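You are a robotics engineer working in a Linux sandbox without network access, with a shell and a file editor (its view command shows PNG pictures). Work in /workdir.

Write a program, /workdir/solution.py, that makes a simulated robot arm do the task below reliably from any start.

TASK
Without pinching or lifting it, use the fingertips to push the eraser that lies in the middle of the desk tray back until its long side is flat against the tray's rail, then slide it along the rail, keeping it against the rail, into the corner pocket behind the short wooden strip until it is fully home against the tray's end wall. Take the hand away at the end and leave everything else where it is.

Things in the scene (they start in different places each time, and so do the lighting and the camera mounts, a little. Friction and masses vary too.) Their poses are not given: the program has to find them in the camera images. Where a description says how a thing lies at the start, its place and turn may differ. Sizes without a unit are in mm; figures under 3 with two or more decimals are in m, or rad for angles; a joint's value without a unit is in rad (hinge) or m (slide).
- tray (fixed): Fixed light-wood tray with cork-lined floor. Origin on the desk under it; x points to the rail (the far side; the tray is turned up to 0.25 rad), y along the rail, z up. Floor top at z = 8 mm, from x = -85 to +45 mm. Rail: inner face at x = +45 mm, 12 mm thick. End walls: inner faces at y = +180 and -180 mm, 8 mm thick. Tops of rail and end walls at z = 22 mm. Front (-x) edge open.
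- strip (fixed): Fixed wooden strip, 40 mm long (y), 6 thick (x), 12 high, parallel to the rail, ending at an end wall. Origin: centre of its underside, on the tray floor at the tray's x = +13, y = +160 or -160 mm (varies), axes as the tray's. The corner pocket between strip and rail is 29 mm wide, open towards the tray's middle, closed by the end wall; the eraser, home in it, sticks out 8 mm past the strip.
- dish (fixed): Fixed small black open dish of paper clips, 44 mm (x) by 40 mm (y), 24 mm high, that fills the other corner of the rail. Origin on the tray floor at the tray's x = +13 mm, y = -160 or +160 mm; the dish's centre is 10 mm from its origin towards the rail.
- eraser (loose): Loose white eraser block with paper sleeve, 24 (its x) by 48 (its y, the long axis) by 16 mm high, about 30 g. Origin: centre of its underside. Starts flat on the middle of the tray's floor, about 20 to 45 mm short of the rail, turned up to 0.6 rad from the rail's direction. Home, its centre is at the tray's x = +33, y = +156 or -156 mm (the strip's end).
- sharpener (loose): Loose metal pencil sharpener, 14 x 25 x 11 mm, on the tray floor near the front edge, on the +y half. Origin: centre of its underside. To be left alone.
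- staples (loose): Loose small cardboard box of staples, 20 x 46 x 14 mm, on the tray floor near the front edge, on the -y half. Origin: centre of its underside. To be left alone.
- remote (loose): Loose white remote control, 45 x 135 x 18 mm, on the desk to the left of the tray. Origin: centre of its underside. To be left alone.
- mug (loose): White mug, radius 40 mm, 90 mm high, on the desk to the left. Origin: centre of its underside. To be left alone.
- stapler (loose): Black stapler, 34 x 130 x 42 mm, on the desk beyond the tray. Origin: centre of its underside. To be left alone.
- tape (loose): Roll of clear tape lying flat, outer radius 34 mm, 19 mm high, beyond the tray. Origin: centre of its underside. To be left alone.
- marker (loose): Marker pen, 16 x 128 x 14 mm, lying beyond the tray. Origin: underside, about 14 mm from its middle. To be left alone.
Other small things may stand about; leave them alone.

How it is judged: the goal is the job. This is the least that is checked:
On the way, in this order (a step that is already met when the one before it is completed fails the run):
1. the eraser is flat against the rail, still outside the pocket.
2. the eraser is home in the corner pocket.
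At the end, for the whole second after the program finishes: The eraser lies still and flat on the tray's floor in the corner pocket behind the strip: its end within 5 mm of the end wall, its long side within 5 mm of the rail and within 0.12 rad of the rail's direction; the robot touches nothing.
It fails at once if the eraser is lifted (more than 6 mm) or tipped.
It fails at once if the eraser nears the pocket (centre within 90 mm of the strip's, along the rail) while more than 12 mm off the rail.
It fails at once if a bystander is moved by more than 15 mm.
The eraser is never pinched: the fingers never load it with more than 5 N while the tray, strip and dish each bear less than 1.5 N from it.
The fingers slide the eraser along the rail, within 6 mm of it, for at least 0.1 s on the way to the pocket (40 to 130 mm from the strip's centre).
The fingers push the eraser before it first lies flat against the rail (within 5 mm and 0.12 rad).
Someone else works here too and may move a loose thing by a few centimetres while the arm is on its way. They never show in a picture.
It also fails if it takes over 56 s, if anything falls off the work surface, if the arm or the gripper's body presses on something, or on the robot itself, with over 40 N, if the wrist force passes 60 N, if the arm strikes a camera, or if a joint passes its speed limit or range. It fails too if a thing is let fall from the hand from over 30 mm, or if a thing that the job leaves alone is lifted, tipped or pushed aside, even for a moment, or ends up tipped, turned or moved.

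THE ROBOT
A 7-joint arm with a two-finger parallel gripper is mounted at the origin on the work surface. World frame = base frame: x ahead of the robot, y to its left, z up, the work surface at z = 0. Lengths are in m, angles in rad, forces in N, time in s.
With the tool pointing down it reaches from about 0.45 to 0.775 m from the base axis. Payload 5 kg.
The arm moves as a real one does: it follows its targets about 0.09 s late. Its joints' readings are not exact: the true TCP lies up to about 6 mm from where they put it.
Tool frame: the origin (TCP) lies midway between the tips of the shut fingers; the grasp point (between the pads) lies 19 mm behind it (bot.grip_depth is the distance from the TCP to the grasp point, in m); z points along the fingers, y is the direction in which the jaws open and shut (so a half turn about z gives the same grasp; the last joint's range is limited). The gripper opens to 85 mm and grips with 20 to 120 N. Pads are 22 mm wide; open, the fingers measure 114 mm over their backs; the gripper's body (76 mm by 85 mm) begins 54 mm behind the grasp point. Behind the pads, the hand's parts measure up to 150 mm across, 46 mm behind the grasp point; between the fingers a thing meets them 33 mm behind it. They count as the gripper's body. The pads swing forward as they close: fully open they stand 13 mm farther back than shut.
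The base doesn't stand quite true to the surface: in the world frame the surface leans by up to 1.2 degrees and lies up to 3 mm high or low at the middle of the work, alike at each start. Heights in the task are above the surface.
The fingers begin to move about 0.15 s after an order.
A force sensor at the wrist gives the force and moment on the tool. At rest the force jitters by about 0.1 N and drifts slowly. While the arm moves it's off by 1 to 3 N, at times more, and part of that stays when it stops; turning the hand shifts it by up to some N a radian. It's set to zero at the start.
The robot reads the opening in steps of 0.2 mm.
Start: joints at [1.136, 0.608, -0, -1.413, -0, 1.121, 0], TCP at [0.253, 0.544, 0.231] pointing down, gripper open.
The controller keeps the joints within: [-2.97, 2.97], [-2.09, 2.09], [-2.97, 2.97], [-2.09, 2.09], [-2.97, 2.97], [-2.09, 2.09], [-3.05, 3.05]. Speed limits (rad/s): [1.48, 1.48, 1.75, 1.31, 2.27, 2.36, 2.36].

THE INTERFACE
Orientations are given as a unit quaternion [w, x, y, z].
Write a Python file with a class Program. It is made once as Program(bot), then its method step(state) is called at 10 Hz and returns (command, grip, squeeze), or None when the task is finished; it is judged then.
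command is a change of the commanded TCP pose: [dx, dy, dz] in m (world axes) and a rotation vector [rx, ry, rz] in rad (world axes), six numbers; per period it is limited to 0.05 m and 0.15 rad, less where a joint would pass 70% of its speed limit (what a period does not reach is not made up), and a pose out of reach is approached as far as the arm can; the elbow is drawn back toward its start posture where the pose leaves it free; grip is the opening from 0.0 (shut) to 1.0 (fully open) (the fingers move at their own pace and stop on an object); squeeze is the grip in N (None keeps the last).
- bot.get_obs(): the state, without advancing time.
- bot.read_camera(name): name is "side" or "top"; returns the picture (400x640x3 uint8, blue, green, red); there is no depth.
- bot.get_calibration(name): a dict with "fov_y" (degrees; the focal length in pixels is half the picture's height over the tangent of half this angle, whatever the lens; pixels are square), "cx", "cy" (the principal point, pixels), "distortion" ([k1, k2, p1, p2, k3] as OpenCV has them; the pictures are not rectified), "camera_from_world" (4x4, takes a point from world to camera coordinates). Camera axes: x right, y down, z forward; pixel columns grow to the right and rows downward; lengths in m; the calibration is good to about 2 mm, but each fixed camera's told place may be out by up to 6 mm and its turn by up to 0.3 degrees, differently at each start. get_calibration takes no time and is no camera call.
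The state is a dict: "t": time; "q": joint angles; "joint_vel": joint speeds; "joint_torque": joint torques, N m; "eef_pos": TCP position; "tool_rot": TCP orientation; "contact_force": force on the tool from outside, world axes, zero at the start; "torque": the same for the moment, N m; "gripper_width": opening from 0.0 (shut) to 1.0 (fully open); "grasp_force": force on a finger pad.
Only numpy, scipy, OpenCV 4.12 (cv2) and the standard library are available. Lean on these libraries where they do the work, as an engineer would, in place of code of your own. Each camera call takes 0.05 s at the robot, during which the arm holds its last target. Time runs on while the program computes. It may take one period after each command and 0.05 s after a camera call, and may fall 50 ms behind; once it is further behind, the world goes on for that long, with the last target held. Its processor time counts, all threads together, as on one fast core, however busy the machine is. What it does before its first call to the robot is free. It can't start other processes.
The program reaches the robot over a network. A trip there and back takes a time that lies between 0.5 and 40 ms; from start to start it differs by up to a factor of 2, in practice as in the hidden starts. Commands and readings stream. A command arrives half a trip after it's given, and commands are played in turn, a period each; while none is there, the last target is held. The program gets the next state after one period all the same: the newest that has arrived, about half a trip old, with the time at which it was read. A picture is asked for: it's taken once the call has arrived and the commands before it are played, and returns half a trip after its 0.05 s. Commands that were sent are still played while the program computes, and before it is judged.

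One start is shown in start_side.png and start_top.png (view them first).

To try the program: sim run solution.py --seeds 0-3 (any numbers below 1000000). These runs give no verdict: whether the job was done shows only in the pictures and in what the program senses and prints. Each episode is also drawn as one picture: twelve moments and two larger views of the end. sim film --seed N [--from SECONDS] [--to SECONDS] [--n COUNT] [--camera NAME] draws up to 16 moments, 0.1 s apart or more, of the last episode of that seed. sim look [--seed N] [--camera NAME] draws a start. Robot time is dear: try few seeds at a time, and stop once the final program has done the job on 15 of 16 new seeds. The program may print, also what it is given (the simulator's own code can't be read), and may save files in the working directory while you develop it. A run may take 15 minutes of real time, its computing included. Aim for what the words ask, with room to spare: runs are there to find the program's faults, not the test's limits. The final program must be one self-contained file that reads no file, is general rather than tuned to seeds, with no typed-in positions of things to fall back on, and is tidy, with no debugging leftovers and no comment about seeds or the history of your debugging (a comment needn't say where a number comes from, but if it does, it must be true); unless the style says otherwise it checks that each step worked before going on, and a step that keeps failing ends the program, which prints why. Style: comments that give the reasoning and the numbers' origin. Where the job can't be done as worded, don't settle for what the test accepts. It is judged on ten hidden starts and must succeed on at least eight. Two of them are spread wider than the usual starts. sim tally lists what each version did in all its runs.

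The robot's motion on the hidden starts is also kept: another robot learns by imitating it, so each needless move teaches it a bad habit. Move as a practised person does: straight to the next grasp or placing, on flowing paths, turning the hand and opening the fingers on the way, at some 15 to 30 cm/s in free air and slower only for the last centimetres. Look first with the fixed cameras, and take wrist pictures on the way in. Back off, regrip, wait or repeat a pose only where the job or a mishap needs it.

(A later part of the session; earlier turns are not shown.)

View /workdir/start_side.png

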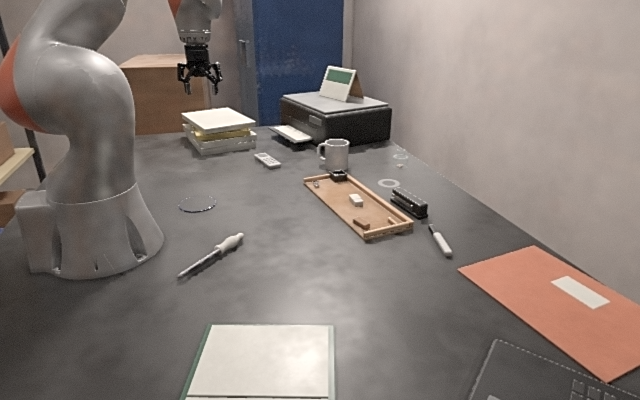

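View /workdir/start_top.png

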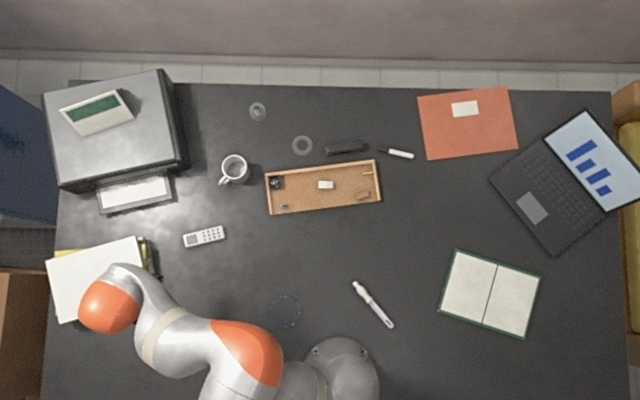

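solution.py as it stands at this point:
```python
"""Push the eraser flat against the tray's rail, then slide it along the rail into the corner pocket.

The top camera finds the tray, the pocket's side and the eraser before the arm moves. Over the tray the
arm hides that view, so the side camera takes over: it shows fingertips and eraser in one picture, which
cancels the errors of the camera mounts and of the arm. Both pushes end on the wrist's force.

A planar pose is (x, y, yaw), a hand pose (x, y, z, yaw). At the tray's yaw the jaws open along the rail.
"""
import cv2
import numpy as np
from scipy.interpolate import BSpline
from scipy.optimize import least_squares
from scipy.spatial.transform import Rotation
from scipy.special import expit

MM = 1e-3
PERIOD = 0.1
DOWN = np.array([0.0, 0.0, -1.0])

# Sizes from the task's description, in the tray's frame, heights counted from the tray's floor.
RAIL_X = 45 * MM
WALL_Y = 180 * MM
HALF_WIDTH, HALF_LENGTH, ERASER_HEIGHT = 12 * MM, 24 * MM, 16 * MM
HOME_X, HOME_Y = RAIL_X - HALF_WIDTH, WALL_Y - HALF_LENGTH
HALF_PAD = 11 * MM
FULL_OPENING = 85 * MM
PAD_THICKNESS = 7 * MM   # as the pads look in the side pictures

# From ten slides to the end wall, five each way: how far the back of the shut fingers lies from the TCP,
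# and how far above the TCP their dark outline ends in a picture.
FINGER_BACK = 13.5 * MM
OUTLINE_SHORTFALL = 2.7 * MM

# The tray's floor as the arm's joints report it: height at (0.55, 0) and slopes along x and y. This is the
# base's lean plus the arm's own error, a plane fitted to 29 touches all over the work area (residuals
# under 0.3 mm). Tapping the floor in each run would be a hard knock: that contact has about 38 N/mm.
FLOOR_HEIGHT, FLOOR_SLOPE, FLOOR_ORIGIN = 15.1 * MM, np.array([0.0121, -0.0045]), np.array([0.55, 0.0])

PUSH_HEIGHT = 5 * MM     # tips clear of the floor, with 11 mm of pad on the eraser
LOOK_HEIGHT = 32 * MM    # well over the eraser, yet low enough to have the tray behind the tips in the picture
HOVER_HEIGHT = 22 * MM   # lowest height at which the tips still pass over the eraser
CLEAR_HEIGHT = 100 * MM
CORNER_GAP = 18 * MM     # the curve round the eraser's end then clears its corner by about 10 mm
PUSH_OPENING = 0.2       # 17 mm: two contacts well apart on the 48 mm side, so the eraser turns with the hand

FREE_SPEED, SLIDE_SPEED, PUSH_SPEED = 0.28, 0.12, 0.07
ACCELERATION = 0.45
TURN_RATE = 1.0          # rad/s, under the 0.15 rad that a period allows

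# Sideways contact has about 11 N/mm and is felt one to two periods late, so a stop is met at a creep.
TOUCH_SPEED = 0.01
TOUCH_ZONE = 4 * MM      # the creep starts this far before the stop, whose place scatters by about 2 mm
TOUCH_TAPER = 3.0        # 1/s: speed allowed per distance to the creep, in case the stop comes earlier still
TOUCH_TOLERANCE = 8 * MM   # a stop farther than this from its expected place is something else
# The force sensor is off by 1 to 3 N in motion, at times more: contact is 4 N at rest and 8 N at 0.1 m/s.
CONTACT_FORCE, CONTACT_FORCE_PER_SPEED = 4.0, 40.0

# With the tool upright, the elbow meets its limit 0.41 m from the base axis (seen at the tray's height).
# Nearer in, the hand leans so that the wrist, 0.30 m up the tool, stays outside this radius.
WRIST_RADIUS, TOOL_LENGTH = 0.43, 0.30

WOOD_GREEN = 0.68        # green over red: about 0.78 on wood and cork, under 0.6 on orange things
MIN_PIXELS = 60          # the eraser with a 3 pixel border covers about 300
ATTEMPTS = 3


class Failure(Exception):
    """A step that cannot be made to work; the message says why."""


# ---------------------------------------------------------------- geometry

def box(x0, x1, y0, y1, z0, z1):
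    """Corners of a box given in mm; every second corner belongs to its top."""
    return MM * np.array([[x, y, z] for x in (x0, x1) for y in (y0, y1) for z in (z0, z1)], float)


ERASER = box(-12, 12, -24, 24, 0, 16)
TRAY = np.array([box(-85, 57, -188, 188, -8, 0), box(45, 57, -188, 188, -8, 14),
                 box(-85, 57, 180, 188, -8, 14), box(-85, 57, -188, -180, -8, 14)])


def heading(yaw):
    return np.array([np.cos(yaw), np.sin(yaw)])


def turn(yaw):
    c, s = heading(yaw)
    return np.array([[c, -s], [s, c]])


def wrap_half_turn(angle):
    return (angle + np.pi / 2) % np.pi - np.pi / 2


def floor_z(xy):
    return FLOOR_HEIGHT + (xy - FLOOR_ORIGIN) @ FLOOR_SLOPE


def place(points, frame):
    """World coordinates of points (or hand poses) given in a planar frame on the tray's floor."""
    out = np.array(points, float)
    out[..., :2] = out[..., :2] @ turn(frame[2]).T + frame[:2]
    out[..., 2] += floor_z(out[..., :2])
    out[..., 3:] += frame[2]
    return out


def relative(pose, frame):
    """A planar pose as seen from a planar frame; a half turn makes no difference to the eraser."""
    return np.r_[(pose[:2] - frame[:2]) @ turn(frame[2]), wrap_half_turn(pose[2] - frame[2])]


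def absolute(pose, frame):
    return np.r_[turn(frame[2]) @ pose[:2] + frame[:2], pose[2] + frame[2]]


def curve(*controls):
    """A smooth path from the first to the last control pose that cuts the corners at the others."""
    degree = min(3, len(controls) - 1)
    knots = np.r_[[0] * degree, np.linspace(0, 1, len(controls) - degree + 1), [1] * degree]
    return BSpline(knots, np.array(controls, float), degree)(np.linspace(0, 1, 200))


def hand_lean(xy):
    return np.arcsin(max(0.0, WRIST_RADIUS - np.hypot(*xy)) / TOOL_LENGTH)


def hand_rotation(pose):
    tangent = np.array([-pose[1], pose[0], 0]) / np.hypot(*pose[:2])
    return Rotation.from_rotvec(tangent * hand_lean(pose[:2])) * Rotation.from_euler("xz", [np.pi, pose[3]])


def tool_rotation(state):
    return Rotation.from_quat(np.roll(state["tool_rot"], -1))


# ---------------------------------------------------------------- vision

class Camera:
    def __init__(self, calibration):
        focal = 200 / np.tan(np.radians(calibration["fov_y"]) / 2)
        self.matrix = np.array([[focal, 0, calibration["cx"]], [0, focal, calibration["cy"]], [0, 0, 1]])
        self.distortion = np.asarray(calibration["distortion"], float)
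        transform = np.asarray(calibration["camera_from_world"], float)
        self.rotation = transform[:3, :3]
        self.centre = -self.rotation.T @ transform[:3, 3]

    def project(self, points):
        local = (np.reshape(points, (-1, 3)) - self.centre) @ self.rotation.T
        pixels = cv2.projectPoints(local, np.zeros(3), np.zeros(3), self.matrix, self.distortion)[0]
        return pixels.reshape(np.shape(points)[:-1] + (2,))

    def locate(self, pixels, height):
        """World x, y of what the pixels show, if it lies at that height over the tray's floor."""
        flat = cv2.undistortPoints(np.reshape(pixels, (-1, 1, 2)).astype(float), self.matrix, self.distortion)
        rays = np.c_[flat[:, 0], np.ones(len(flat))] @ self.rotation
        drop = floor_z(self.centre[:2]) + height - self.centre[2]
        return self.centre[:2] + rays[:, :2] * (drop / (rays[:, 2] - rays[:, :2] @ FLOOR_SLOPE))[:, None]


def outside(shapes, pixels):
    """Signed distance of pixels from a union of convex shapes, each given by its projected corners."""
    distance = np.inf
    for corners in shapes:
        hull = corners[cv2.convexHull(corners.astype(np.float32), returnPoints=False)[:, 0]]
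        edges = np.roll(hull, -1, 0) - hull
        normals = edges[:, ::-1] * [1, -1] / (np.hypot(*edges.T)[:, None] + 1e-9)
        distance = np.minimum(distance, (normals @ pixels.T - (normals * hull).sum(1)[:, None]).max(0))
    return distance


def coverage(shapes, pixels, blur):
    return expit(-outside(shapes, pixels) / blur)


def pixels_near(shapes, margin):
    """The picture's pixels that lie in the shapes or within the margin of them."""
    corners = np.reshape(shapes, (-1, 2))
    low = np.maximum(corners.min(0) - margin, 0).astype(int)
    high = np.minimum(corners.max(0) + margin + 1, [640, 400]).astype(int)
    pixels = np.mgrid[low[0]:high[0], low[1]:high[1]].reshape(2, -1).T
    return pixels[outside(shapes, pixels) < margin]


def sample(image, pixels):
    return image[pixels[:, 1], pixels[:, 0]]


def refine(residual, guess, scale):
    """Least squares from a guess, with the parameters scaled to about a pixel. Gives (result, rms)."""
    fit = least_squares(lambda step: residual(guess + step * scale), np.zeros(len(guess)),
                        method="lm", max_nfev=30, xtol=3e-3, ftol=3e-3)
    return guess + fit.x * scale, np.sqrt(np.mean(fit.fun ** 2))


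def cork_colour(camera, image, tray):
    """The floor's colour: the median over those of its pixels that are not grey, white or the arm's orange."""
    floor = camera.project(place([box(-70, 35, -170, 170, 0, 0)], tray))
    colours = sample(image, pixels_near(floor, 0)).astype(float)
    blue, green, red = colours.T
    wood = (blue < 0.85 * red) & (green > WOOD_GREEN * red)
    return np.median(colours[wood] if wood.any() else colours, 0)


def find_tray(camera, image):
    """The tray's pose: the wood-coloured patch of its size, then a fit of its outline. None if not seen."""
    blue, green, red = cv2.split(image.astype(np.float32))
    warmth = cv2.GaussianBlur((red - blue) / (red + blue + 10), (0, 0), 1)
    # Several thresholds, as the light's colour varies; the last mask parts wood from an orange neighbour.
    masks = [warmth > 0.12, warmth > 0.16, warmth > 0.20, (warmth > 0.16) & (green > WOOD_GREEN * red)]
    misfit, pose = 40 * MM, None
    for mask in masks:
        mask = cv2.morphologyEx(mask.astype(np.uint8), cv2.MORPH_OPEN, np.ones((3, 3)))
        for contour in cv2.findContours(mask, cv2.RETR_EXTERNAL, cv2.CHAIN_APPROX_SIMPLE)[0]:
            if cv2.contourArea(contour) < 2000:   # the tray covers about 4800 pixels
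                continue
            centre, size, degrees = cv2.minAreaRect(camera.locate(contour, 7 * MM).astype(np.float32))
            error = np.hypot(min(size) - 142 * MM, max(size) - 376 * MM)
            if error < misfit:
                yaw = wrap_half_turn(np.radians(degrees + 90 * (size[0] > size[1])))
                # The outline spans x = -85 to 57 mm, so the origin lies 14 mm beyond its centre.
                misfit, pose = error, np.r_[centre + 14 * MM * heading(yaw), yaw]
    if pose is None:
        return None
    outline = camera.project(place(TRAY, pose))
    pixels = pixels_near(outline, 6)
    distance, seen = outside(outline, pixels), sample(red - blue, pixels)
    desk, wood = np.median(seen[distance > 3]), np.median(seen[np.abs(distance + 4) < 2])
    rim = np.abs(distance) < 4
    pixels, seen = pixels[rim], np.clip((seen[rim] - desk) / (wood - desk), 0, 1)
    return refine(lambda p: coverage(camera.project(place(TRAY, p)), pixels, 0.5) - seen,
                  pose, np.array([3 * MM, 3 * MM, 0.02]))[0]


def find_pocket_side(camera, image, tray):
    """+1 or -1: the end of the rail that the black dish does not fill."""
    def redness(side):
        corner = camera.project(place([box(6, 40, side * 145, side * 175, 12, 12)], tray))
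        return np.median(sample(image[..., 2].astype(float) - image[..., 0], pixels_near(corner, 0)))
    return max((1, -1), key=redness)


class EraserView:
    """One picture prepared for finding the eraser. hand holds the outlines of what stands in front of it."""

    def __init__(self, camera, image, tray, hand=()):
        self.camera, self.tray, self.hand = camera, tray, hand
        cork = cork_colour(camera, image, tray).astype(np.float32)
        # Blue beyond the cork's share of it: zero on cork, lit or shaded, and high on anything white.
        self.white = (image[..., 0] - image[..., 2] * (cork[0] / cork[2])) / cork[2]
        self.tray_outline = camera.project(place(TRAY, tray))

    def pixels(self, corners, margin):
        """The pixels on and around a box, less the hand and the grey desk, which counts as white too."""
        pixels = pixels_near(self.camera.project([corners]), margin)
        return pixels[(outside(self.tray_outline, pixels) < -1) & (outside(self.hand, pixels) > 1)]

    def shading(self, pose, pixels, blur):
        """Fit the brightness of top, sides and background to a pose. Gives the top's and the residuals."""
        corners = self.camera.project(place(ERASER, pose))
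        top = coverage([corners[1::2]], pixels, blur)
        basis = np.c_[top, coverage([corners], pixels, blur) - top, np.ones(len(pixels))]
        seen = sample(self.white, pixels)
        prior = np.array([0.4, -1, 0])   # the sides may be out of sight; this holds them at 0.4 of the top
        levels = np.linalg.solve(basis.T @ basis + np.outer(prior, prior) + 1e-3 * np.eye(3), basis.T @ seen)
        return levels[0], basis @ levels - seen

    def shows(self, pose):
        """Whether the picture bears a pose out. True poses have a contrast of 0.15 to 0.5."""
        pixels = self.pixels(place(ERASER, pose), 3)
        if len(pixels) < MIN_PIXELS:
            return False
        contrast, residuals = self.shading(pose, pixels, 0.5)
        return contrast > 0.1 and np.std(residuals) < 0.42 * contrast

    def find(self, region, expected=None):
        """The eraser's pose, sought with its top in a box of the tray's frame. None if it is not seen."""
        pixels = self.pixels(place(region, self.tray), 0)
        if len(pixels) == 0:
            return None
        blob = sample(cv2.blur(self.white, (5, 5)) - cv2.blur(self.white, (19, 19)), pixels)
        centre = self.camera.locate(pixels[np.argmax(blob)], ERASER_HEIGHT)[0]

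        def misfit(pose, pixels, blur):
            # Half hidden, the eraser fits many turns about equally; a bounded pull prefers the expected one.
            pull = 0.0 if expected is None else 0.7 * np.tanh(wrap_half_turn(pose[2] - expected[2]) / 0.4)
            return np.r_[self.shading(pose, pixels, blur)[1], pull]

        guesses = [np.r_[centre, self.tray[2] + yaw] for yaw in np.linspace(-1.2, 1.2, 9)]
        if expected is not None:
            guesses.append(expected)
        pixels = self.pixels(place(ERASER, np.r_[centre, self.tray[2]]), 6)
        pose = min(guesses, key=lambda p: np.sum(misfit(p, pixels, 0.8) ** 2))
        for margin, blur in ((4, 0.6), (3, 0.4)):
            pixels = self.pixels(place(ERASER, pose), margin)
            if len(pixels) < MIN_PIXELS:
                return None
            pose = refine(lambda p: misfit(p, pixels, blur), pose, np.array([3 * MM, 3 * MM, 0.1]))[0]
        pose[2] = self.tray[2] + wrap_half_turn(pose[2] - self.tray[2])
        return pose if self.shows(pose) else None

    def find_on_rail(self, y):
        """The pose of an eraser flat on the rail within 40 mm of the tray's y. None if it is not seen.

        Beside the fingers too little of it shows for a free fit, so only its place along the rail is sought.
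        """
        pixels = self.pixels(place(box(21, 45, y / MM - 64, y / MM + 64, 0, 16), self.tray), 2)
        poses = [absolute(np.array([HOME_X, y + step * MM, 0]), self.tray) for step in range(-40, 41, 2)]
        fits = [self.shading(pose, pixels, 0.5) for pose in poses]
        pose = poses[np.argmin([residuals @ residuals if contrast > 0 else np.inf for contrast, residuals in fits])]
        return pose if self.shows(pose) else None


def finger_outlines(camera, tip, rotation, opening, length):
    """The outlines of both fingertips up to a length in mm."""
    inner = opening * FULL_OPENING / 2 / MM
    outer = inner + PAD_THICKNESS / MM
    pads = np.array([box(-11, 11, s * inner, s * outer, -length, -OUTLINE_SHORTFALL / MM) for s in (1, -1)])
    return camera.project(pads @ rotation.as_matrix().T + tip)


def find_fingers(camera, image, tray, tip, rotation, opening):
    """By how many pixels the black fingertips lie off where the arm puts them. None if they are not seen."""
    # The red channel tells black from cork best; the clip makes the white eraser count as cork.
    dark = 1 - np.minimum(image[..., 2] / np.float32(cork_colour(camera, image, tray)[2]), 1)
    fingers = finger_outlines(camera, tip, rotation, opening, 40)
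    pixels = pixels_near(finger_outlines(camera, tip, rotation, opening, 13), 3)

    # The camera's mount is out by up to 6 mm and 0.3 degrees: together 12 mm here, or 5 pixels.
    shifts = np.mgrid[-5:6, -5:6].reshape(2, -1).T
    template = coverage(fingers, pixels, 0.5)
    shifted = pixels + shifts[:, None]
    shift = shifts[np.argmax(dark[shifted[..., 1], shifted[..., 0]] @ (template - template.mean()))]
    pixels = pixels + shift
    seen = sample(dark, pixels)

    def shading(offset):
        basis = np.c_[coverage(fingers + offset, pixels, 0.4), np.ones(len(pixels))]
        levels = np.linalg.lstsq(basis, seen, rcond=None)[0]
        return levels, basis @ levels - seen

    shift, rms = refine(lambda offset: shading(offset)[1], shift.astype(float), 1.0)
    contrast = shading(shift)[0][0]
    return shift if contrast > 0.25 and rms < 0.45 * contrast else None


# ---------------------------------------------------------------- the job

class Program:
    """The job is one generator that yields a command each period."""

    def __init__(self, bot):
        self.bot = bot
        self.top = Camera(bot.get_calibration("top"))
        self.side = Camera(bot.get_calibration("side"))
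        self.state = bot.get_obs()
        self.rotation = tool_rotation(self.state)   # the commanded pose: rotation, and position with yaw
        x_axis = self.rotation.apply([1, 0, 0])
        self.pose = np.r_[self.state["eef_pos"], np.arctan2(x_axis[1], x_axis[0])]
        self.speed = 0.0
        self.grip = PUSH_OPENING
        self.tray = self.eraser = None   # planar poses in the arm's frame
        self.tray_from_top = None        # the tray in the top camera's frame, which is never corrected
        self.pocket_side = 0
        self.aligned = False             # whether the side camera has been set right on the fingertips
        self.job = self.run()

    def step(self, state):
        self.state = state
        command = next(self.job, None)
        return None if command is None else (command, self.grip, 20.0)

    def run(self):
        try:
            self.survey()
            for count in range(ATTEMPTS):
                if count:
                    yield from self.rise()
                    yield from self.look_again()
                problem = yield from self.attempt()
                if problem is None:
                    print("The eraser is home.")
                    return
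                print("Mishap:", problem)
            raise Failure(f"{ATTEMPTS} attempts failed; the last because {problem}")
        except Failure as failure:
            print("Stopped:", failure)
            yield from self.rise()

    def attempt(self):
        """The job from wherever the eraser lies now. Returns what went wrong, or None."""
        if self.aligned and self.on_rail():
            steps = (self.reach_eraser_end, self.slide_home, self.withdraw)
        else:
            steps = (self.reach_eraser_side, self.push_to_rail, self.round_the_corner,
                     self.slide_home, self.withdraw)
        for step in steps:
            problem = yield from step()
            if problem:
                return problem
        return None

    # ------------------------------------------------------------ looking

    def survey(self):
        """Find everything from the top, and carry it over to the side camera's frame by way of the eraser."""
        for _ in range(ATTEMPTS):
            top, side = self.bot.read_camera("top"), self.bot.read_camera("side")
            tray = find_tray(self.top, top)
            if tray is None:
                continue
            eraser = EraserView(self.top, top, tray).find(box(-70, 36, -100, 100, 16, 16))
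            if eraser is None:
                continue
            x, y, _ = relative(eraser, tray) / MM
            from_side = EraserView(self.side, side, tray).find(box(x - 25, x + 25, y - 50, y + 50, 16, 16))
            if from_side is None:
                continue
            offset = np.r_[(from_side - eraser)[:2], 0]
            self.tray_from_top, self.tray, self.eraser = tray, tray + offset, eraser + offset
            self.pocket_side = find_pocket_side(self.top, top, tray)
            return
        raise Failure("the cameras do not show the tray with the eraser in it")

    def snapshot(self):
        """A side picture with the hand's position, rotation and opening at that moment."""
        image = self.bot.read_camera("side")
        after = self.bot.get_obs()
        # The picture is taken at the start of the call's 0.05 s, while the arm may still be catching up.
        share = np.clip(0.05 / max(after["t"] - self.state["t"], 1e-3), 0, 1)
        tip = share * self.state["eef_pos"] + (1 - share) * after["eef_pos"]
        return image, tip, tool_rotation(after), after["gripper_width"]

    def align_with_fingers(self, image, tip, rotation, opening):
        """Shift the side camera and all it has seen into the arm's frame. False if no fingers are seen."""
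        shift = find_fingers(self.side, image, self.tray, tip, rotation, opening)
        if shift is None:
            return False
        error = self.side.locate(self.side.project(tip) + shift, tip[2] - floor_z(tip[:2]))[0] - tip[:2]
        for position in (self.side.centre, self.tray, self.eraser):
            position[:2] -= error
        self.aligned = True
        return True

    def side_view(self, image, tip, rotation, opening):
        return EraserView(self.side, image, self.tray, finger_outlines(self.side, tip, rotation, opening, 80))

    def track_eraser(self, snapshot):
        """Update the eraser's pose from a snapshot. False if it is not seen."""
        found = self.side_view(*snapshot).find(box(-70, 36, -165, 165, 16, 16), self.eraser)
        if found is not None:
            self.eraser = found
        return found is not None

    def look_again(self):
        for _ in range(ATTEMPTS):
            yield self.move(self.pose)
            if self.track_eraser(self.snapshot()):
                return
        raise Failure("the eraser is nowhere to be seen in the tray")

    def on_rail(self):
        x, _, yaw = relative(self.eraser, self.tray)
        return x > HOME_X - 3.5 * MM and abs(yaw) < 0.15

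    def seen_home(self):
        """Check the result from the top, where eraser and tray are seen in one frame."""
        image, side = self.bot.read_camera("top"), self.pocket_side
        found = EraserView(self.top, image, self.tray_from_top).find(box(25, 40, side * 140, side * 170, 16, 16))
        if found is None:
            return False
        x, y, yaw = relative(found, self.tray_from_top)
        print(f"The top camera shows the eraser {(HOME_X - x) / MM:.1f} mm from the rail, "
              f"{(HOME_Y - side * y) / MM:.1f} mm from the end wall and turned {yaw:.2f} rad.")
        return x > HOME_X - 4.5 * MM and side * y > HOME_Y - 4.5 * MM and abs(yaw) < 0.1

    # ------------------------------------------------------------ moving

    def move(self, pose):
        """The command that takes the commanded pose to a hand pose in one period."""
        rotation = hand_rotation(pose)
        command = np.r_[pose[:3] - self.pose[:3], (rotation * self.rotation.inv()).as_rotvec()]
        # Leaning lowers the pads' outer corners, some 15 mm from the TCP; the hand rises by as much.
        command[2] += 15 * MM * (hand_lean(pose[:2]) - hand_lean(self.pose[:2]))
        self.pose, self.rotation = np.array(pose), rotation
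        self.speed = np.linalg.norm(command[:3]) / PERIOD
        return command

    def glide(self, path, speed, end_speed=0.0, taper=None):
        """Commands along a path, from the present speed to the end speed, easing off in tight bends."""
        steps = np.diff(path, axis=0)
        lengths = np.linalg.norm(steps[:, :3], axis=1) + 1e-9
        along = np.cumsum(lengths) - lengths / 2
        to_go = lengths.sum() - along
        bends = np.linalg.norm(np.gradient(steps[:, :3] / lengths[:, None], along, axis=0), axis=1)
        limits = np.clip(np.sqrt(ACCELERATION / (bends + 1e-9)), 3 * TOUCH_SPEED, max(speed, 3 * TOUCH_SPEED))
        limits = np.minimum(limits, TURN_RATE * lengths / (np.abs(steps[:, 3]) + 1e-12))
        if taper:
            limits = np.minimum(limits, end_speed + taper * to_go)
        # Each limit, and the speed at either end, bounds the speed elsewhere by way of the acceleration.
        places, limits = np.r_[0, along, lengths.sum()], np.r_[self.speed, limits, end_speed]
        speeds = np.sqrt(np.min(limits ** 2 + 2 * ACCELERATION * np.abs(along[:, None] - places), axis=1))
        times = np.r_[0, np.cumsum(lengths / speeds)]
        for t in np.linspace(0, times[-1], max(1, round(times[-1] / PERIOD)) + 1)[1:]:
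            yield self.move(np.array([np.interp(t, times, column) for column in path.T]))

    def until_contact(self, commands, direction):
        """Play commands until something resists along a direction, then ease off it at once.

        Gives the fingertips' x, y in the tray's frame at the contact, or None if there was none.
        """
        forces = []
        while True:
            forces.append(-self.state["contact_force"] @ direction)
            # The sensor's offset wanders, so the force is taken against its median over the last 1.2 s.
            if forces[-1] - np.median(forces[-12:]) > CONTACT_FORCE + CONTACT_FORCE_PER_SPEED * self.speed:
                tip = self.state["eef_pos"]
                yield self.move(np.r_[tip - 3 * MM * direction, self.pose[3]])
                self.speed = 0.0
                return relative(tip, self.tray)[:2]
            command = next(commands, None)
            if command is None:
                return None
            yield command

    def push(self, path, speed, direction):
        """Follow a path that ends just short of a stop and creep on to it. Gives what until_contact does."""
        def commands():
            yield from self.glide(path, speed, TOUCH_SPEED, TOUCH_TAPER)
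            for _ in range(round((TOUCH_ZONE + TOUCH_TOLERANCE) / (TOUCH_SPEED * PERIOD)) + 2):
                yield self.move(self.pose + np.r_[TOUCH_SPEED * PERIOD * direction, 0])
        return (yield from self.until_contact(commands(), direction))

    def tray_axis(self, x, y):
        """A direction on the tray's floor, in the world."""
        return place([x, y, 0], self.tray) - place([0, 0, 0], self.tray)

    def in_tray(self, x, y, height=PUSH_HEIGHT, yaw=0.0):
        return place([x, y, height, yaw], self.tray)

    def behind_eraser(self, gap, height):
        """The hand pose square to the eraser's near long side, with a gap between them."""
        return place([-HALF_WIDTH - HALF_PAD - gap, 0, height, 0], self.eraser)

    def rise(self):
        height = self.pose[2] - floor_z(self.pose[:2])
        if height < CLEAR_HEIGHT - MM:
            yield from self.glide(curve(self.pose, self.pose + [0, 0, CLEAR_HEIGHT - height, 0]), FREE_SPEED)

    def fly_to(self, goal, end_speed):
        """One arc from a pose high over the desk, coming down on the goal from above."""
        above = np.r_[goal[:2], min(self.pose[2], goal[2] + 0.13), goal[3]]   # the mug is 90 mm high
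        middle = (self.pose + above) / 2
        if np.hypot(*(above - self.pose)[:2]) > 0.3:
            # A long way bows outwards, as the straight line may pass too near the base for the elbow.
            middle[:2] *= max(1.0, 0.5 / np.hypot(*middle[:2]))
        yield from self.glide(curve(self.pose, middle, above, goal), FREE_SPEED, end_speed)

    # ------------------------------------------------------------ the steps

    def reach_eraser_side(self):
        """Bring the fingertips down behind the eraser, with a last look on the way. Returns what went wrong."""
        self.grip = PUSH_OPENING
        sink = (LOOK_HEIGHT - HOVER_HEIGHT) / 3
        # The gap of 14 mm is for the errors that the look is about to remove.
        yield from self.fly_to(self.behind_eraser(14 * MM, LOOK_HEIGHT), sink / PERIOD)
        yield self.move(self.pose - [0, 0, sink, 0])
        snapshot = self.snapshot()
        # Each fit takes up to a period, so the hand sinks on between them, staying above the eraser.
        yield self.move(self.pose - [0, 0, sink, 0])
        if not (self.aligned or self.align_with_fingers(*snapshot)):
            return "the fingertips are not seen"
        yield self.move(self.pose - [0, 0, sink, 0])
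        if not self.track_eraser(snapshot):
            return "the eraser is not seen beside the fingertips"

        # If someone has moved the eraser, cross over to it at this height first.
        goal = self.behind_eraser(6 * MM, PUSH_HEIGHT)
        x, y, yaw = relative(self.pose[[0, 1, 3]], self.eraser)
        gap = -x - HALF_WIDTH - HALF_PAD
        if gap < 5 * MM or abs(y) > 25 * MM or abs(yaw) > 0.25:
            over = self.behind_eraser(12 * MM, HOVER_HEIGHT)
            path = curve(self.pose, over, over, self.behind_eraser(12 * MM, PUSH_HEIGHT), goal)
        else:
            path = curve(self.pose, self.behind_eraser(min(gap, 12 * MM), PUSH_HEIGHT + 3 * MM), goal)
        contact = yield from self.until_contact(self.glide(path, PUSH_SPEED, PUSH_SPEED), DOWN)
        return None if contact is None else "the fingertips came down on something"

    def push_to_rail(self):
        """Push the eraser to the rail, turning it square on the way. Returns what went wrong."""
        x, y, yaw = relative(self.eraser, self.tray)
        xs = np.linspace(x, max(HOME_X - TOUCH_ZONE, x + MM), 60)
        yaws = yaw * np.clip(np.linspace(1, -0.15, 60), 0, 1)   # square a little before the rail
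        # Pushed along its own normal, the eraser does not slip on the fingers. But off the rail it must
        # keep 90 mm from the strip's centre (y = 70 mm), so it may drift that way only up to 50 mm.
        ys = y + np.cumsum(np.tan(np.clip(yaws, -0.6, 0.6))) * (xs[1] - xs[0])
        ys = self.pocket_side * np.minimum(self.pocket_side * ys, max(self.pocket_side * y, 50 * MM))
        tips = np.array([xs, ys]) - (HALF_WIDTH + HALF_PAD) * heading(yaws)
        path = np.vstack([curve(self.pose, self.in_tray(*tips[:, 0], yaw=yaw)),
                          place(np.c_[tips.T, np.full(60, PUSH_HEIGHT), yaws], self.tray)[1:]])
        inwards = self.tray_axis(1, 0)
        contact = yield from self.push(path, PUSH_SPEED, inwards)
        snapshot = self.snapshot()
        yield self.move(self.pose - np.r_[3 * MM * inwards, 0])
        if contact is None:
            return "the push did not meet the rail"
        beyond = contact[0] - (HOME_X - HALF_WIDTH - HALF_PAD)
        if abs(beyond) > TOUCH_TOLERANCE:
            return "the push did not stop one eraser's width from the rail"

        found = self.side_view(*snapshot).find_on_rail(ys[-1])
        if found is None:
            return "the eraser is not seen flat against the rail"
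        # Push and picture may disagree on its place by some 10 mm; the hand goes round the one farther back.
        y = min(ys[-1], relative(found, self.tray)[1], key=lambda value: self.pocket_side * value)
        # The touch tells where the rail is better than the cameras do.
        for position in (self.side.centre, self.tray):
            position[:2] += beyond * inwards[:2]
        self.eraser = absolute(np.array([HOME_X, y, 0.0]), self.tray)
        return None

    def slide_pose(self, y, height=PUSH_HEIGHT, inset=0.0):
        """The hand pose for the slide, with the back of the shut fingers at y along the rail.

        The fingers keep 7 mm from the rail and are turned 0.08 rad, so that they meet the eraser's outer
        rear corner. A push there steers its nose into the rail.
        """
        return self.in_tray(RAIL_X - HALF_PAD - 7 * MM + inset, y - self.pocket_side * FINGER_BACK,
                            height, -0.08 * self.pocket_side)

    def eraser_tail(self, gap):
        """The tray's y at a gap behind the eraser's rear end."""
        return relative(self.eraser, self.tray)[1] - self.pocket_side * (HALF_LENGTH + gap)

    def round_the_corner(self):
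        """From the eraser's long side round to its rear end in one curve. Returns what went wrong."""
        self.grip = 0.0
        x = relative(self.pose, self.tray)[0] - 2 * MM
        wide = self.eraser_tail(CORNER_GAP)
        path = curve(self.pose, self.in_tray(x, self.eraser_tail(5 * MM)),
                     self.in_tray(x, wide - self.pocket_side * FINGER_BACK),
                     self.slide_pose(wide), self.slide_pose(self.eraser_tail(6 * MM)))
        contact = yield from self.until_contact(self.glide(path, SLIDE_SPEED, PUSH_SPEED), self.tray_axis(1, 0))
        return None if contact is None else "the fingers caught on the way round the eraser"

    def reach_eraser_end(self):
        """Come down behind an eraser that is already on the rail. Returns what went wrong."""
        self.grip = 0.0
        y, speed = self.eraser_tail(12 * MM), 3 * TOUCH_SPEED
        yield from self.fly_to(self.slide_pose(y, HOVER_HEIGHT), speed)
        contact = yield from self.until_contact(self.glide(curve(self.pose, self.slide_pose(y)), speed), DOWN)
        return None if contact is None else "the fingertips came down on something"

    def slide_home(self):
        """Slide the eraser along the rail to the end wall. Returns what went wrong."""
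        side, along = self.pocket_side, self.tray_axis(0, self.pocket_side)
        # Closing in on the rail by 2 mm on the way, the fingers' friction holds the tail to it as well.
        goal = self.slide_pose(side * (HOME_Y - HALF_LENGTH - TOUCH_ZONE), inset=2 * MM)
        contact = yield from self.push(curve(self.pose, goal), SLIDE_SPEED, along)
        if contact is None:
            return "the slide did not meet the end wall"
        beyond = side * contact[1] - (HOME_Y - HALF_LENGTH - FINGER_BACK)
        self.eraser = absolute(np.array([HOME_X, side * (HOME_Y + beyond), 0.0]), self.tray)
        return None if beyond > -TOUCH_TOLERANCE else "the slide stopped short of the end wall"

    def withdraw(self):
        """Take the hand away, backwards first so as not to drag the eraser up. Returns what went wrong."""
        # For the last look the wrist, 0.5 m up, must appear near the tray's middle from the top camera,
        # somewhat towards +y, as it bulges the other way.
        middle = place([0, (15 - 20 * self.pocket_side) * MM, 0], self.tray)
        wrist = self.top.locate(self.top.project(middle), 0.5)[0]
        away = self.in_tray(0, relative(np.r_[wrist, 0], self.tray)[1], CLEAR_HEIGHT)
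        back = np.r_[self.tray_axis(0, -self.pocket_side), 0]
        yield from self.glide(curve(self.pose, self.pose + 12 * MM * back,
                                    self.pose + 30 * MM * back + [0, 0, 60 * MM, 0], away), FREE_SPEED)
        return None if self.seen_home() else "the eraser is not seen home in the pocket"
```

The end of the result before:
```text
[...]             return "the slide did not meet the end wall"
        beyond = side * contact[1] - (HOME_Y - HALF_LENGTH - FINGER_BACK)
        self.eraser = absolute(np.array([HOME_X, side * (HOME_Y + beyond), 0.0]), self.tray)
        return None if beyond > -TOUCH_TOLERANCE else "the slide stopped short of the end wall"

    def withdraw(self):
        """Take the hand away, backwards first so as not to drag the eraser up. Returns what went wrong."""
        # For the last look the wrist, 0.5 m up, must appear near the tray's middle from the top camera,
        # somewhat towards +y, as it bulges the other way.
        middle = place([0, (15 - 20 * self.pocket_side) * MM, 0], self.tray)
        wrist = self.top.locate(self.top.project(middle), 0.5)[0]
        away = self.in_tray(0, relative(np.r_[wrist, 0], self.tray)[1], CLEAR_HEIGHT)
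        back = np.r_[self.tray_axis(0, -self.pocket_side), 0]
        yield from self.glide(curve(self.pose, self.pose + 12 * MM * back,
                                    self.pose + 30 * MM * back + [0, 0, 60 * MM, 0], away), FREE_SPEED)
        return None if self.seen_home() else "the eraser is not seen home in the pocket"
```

```bash
cd /workdir; python3 - <<'E'
s=open('solution.py').read()
def rep(a,b):
    global s
    assert a in s,a
    s=s.replace(a,b)
rep('''    def track_eraser(self, snapshot):
        """Update the eraser's pose from a snapshot. False if it is not seen."""
        found = self.side_view(*snapshot).find(box(-70, 36, -165, 165, 16, 16), self.eraser)
''','''    def track_eraser(self, snapshot, reach=50):
        """Update the eraser's pose from a snapshot. False if it is not seen.

        It is sought within a reach, in mm along the rail, of its last place: the usual reach covers a
        move of a few centimetres and keeps the shiny sharpener out of the search.
        """
        y = relative(self.eraser, self.tray)[1] / MM
        region = box(-70, 36, max(y - reach, -165), min(y + reach, 165), 16, 16)
        found = self.side_view(*snapshot).find(region, self.eraser)
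''')
rep('''        for _ in range(ATTEMPTS):
            yield self.move(self.pose)
            if self.track_eraser(self.snapshot()):''','''        """Find the eraser after a mishap, with the hand raised, searching ever more widely."""
        for reach in (50, 100, 330):
            yield self.move(self.pose)
            if self.track_eraser(self.snapshot(), reach):''')
rep("# The picture is taken at the start of the call's 0.05 s, while the arm may still be catching up.","# The arm may still be catching up, so its position is interpolated to the start of the call's 0.05 s.")
rep('''But off the rail it must
        # keep 90 mm from the strip's centre (y = 70 mm), so it may drift that way only up to 50 mm.''','''But off the rail it must
        # keep 90 mm from the strip's centre at y = 160 mm, so it may drift that way only up to y = 50 mm.''')
open('solution.py','w').write(s)
E
sim run solution.py --seeds 100-107 | grep -v -e drawn -e printed; sim run solution.py --seeds 108-115 | grep -v -e printed
```

```text
seed 100: ran (11.57 s)
  peaks (forces smoothed over 0.04 s; joint_speed as a share of its limit): {'wrist_N': 13.22, 'joint_speed': 0.34}
    The top camera shows the eraser 0.4 mm from the rail, 1.3 mm from the end wall and turned 0.02 rad.
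    The eraser is home.
seed 101: ran (12.19 s)
  peaks (forces smoothed over 0.04 s; joint_speed as a share of its limit): {'wrist_N': 13.46, 'joint_speed': 0.34}
    The top camera shows the eraser -1.6 mm from the rail, -1.3 mm from the end wall and turned 0.04 rad.
    The eraser is home.
seed 102: ran (11.75 s)
  peaks (forces smoothed over 0.04 s; joint_speed as a share of its limit): {'wrist_N': 16.37, 'joint_speed': 0.38}
    The top camera shows the eraser 0.9 mm from the rail, 1.0 mm from the end wall and turned 0.01 rad.
    The eraser is home.
seed 103: ran (11.75 s)
  peaks (forces smoothed over 0.04 s; joint_speed as a share of its limit): {'wrist_N': 9.94, 'joint_speed': 0.35}
    The top camera shows the eraser 1.6 mm from the rail, -0.9 mm from the end wall and turned 0.02 rad.
    The eraser is home.
seed 104: ran (11.82 s, 0.05 s of it while the program computed)
  peaks (forces smoothed over 0.04 s; joint_speed as a share of its limit): {'wrist_N': 10.77, 'joint_speed': 0.36}
    The top camera shows the eraser 1.1 mm from the rail, 0.7 mm from the end wall and turned -0.02 rad.
    The eraser is home.
seed 105: ran (11.75 s)
  peaks (forces smoothed over 0.04 s; joint_speed as a share of its limit): {'wrist_N': 13.11, 'joint_speed': 0.33}
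    The top camera shows the eraser 1.7 mm from the rail, -0.7 mm from the end wall and turned 0.02 rad.
    The eraser is home.
seed 106: ran (12.13 s)
  peaks (forces smoothed over 0.04 s; joint_speed as a share of its limit): {'wrist_N': 19.23, 'joint_speed': 0.44}
    The top camera shows the eraser 0.4 mm from the rail, 0.6 mm from the end wall and turned -0.02 rad.
    The eraser is home.
seed 107: ran (12.18 s)
  peaks (forces smoothed over 0.04 s; joint_speed as a share of its limit): {'wrist_N': 17.92, 'joint_speed': 0.41}
    The top camera shows the eraser 0.4 mm from the rail, 2.7 mm from the end wall and turned 0.02 rad.
    The eraser is home.
8 run
seed 108: ran (11.13 s)
  peaks (forces smoothed over 0.04 s; joint_speed as a share of its limit): {'wrist_N': 17.17, 'joint_speed': 0.38}
    The top camera shows the eraser 0.7 mm from the rail, 0.2 mm from the end wall and turned 0.00 rad.
    The eraser is home.
seed 109: ran (11.77 s)
  peaks (forces smoothed over 0.04 s; joint_speed as a share of its limit): {'wrist_N': 10.97, 'joint_speed': 0.41}
    The top camera shows the eraser 0.0 mm from the rail, 0.1 mm from the end wall and turned -0.01 rad.
    The eraser is home.
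seed 110: ran (11.53 s)
  peaks (forces smoothed over 0.04 s; joint_speed as a share of its limit): {'wrist_N': 15.39, 'joint_speed': 0.3}
    The top camera shows the eraser 0.7 mm from the rail, 0.3 mm from the end wall and turned 0.00 rad.
    The eraser is home.
seed 111: ran (12.22 s)
  peaks (forces smoothed over 0.04 s; joint_speed as a share of its limit): {'wrist_N': 10.61, 'joint_speed': 0.4}
    The top camera shows the eraser -1.1 mm from the rail, -0.6 mm from the end wall and turned 0.01 rad.
    The eraser is home.
seed 112: ran (10.98 s)
  peaks (forces smoothed over 0.04 s; joint_speed as a share of its limit): {'wrist_N': 16.23, 'joint_speed': 0.37}
    The top camera shows the eraser 0.7 mm from the rail, -0.1 mm from the end wall and turned -0.00 rad.
    The eraser is home.
seed 113: ran (12.14 s, 0.07 s of it while the program computed)
  peaks (forces smoothed over 0.04 s; joint_speed as a share of its limit): {'wrist_N': 10.04, 'joint_speed': 0.41}
    The top camera shows the eraser 0.7 mm from the rail, -0.5 mm from the end wall and turned 0.00 rad.
    The eraser is home.
seed 114: ran (12.23 s)
  peaks (forces smoothed over 0.04 s; joint_speed as a share of its limit): {'wrist_N': 9.52, 'joint_speed': 0.38}
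    The top camera shows the eraser 1.4 mm from the rail, 0.9 mm from the end wall and turned -0.02 rad.
    The eraser is home.
seed 115: ran (11.82 s)
  peaks (forces smoothed over 0.04 s; joint_speed as a share of its limit): {'wrist_N': 16.96, 'joint_speed': 0.33}
    The top camera shows the eraser 1.7 mm from the rail, 0.9 mm from the end wall and turned -0.01 rad.
    The eraser is home.
seed 108 drawn, picture: /workdir/pics/film_79_108.png
seed 109 drawn, picture: /workdir/pics/film_79_109.png
seed 110 drawn, picture: /workdir/pics/film_79_110.png
seed 111 drawn, picture: /workdir/pics/film_79_111.png
seed 112 drawn, picture: /workdir/pics/film_79_112.png
seed 113 drawn, picture: /workdir/pics/film_79_113.png
seed 114 drawn, picture: /workdir/pics/film_79_114.png
seed 115 drawn, picture: /workdir/pics/film_79_115.png
8 run
```

```bash
cd /workdir; sim tally; grep -n -i -e dbg -e seed -e "open(" solution.py; python3 - <<'E'
import cv2,glob,numpy as np
L=[]
for s in range(100,116):
    im=cv2.imread(glob.glob(f'pics/film_*_{s}.png')[0]);a=im[0:225,0:300];b=im[675:,600:]
    a=cv2.resize(a,(600,450),interpolation=cv2.INTER_CUBIC)
    L.append(np.hstack([cv2.resize(x[165:305,200:400],None,fx=1.2,fy=1.2) for x in(a,b)]))
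cv2.imwrite('pics/t.png',np.vstack([np.hstack(L[i:i+4]) for i in range(0,16,4)]))
E
mkdir -p dev; mv grab.py v.py per.py t*.py probe.py survey.py lg.py pv.py meas.py dist.py dev.py log.txt data dev/; ls
```

View /workdir/pics/t.png

View /workdir/pics/film_79_113.png

```text
version 1, grab.py: 12 runs, on seeds 0-11; peak wrist force 0 N, highest fall 0 mm, largest shift of a thing to be left alone 0 mm
version 2, probe.py: 2 runs, on seeds 4-5; peak wrist force 65 N, highest fall 0 mm, largest shift of a thing to be left alone 0 mm
version 3, probe.py: 1 runs, on seeds 4; peak wrist force 39 N, highest fall 0 mm, largest shift of a thing to be left alone 0 mm
version 4, survey.py: 10 runs, on seeds 0-9; peak wrist force 32 N, highest fall 0 mm, largest shift of a thing to be left alone 0 mm
version 5, solution.py: 4 runs, on seeds 0-3; peak wrist force 60 N, highest fall 0 mm, largest shift of a thing to be left alone 0 mm
version 6, solution.py: 2 runs, on seeds 1-2; peak wrist force 60 N, highest fall 0 mm, largest shift of a thing to be left alone 0 mm
version 7, meas.py: 10 runs, on seeds 0-9; peak wrist force 20 N, highest fall 0 mm, largest shift of a thing to be left alone 0 mm
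version 8, solution.py: 10 runs, on seeds 0-9; peak wrist force 19 N, highest fall 0 mm, largest shift of a thing to be left alone 0 mm
version 9, dist.py: 8 runs, on seeds 10-17; peak wrist force 21 N, highest fall 0 mm, largest shift of a thing to be left alone 0 mm
version 10, dist.py: 4 runs, on seeds 2-5; peak wrist force 16 N, highest fall 0 mm, largest shift of a thing to be left alone 0 mm
version 11, solution.py as it stands: 16 runs, on seeds 100-115; peak wrist force 19 N, highest fall 0 mm, largest shift of a thing to be left alone 0 mm
dev
pics
solution.py
start_side.png
start_top.png
```

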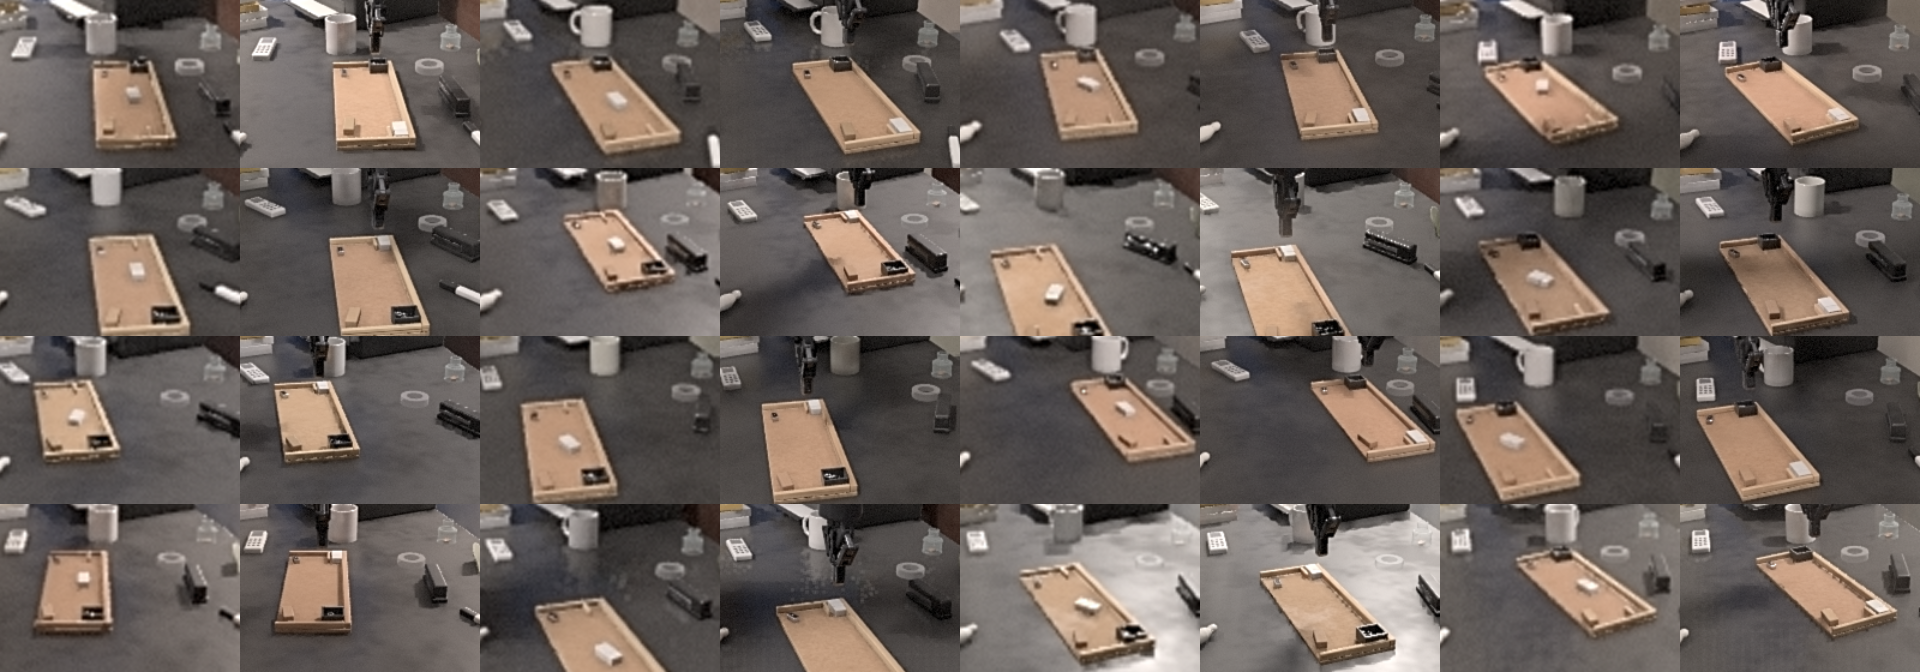

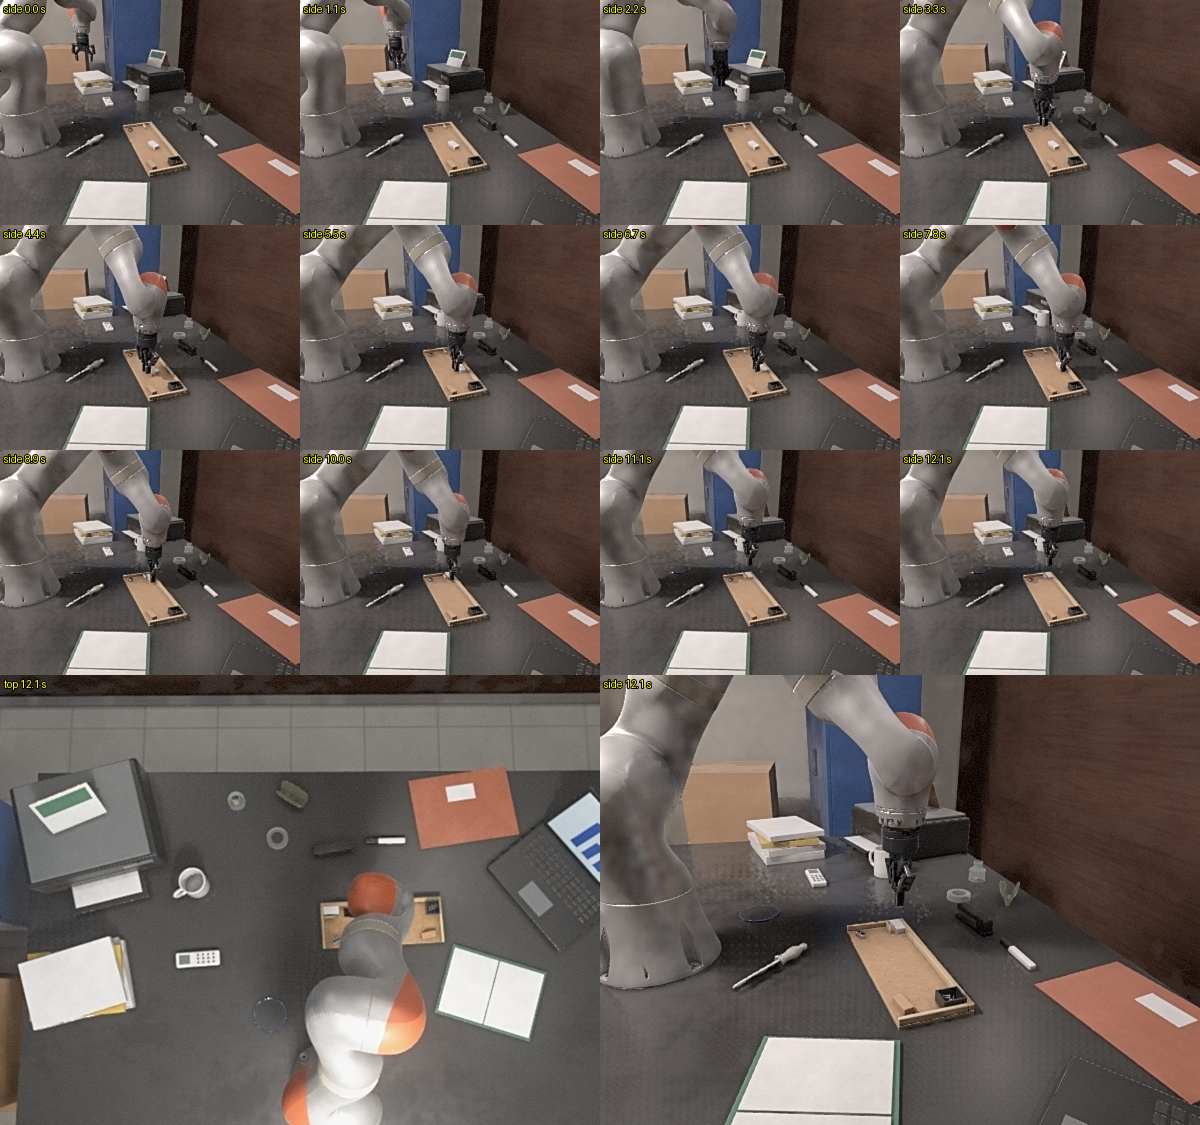

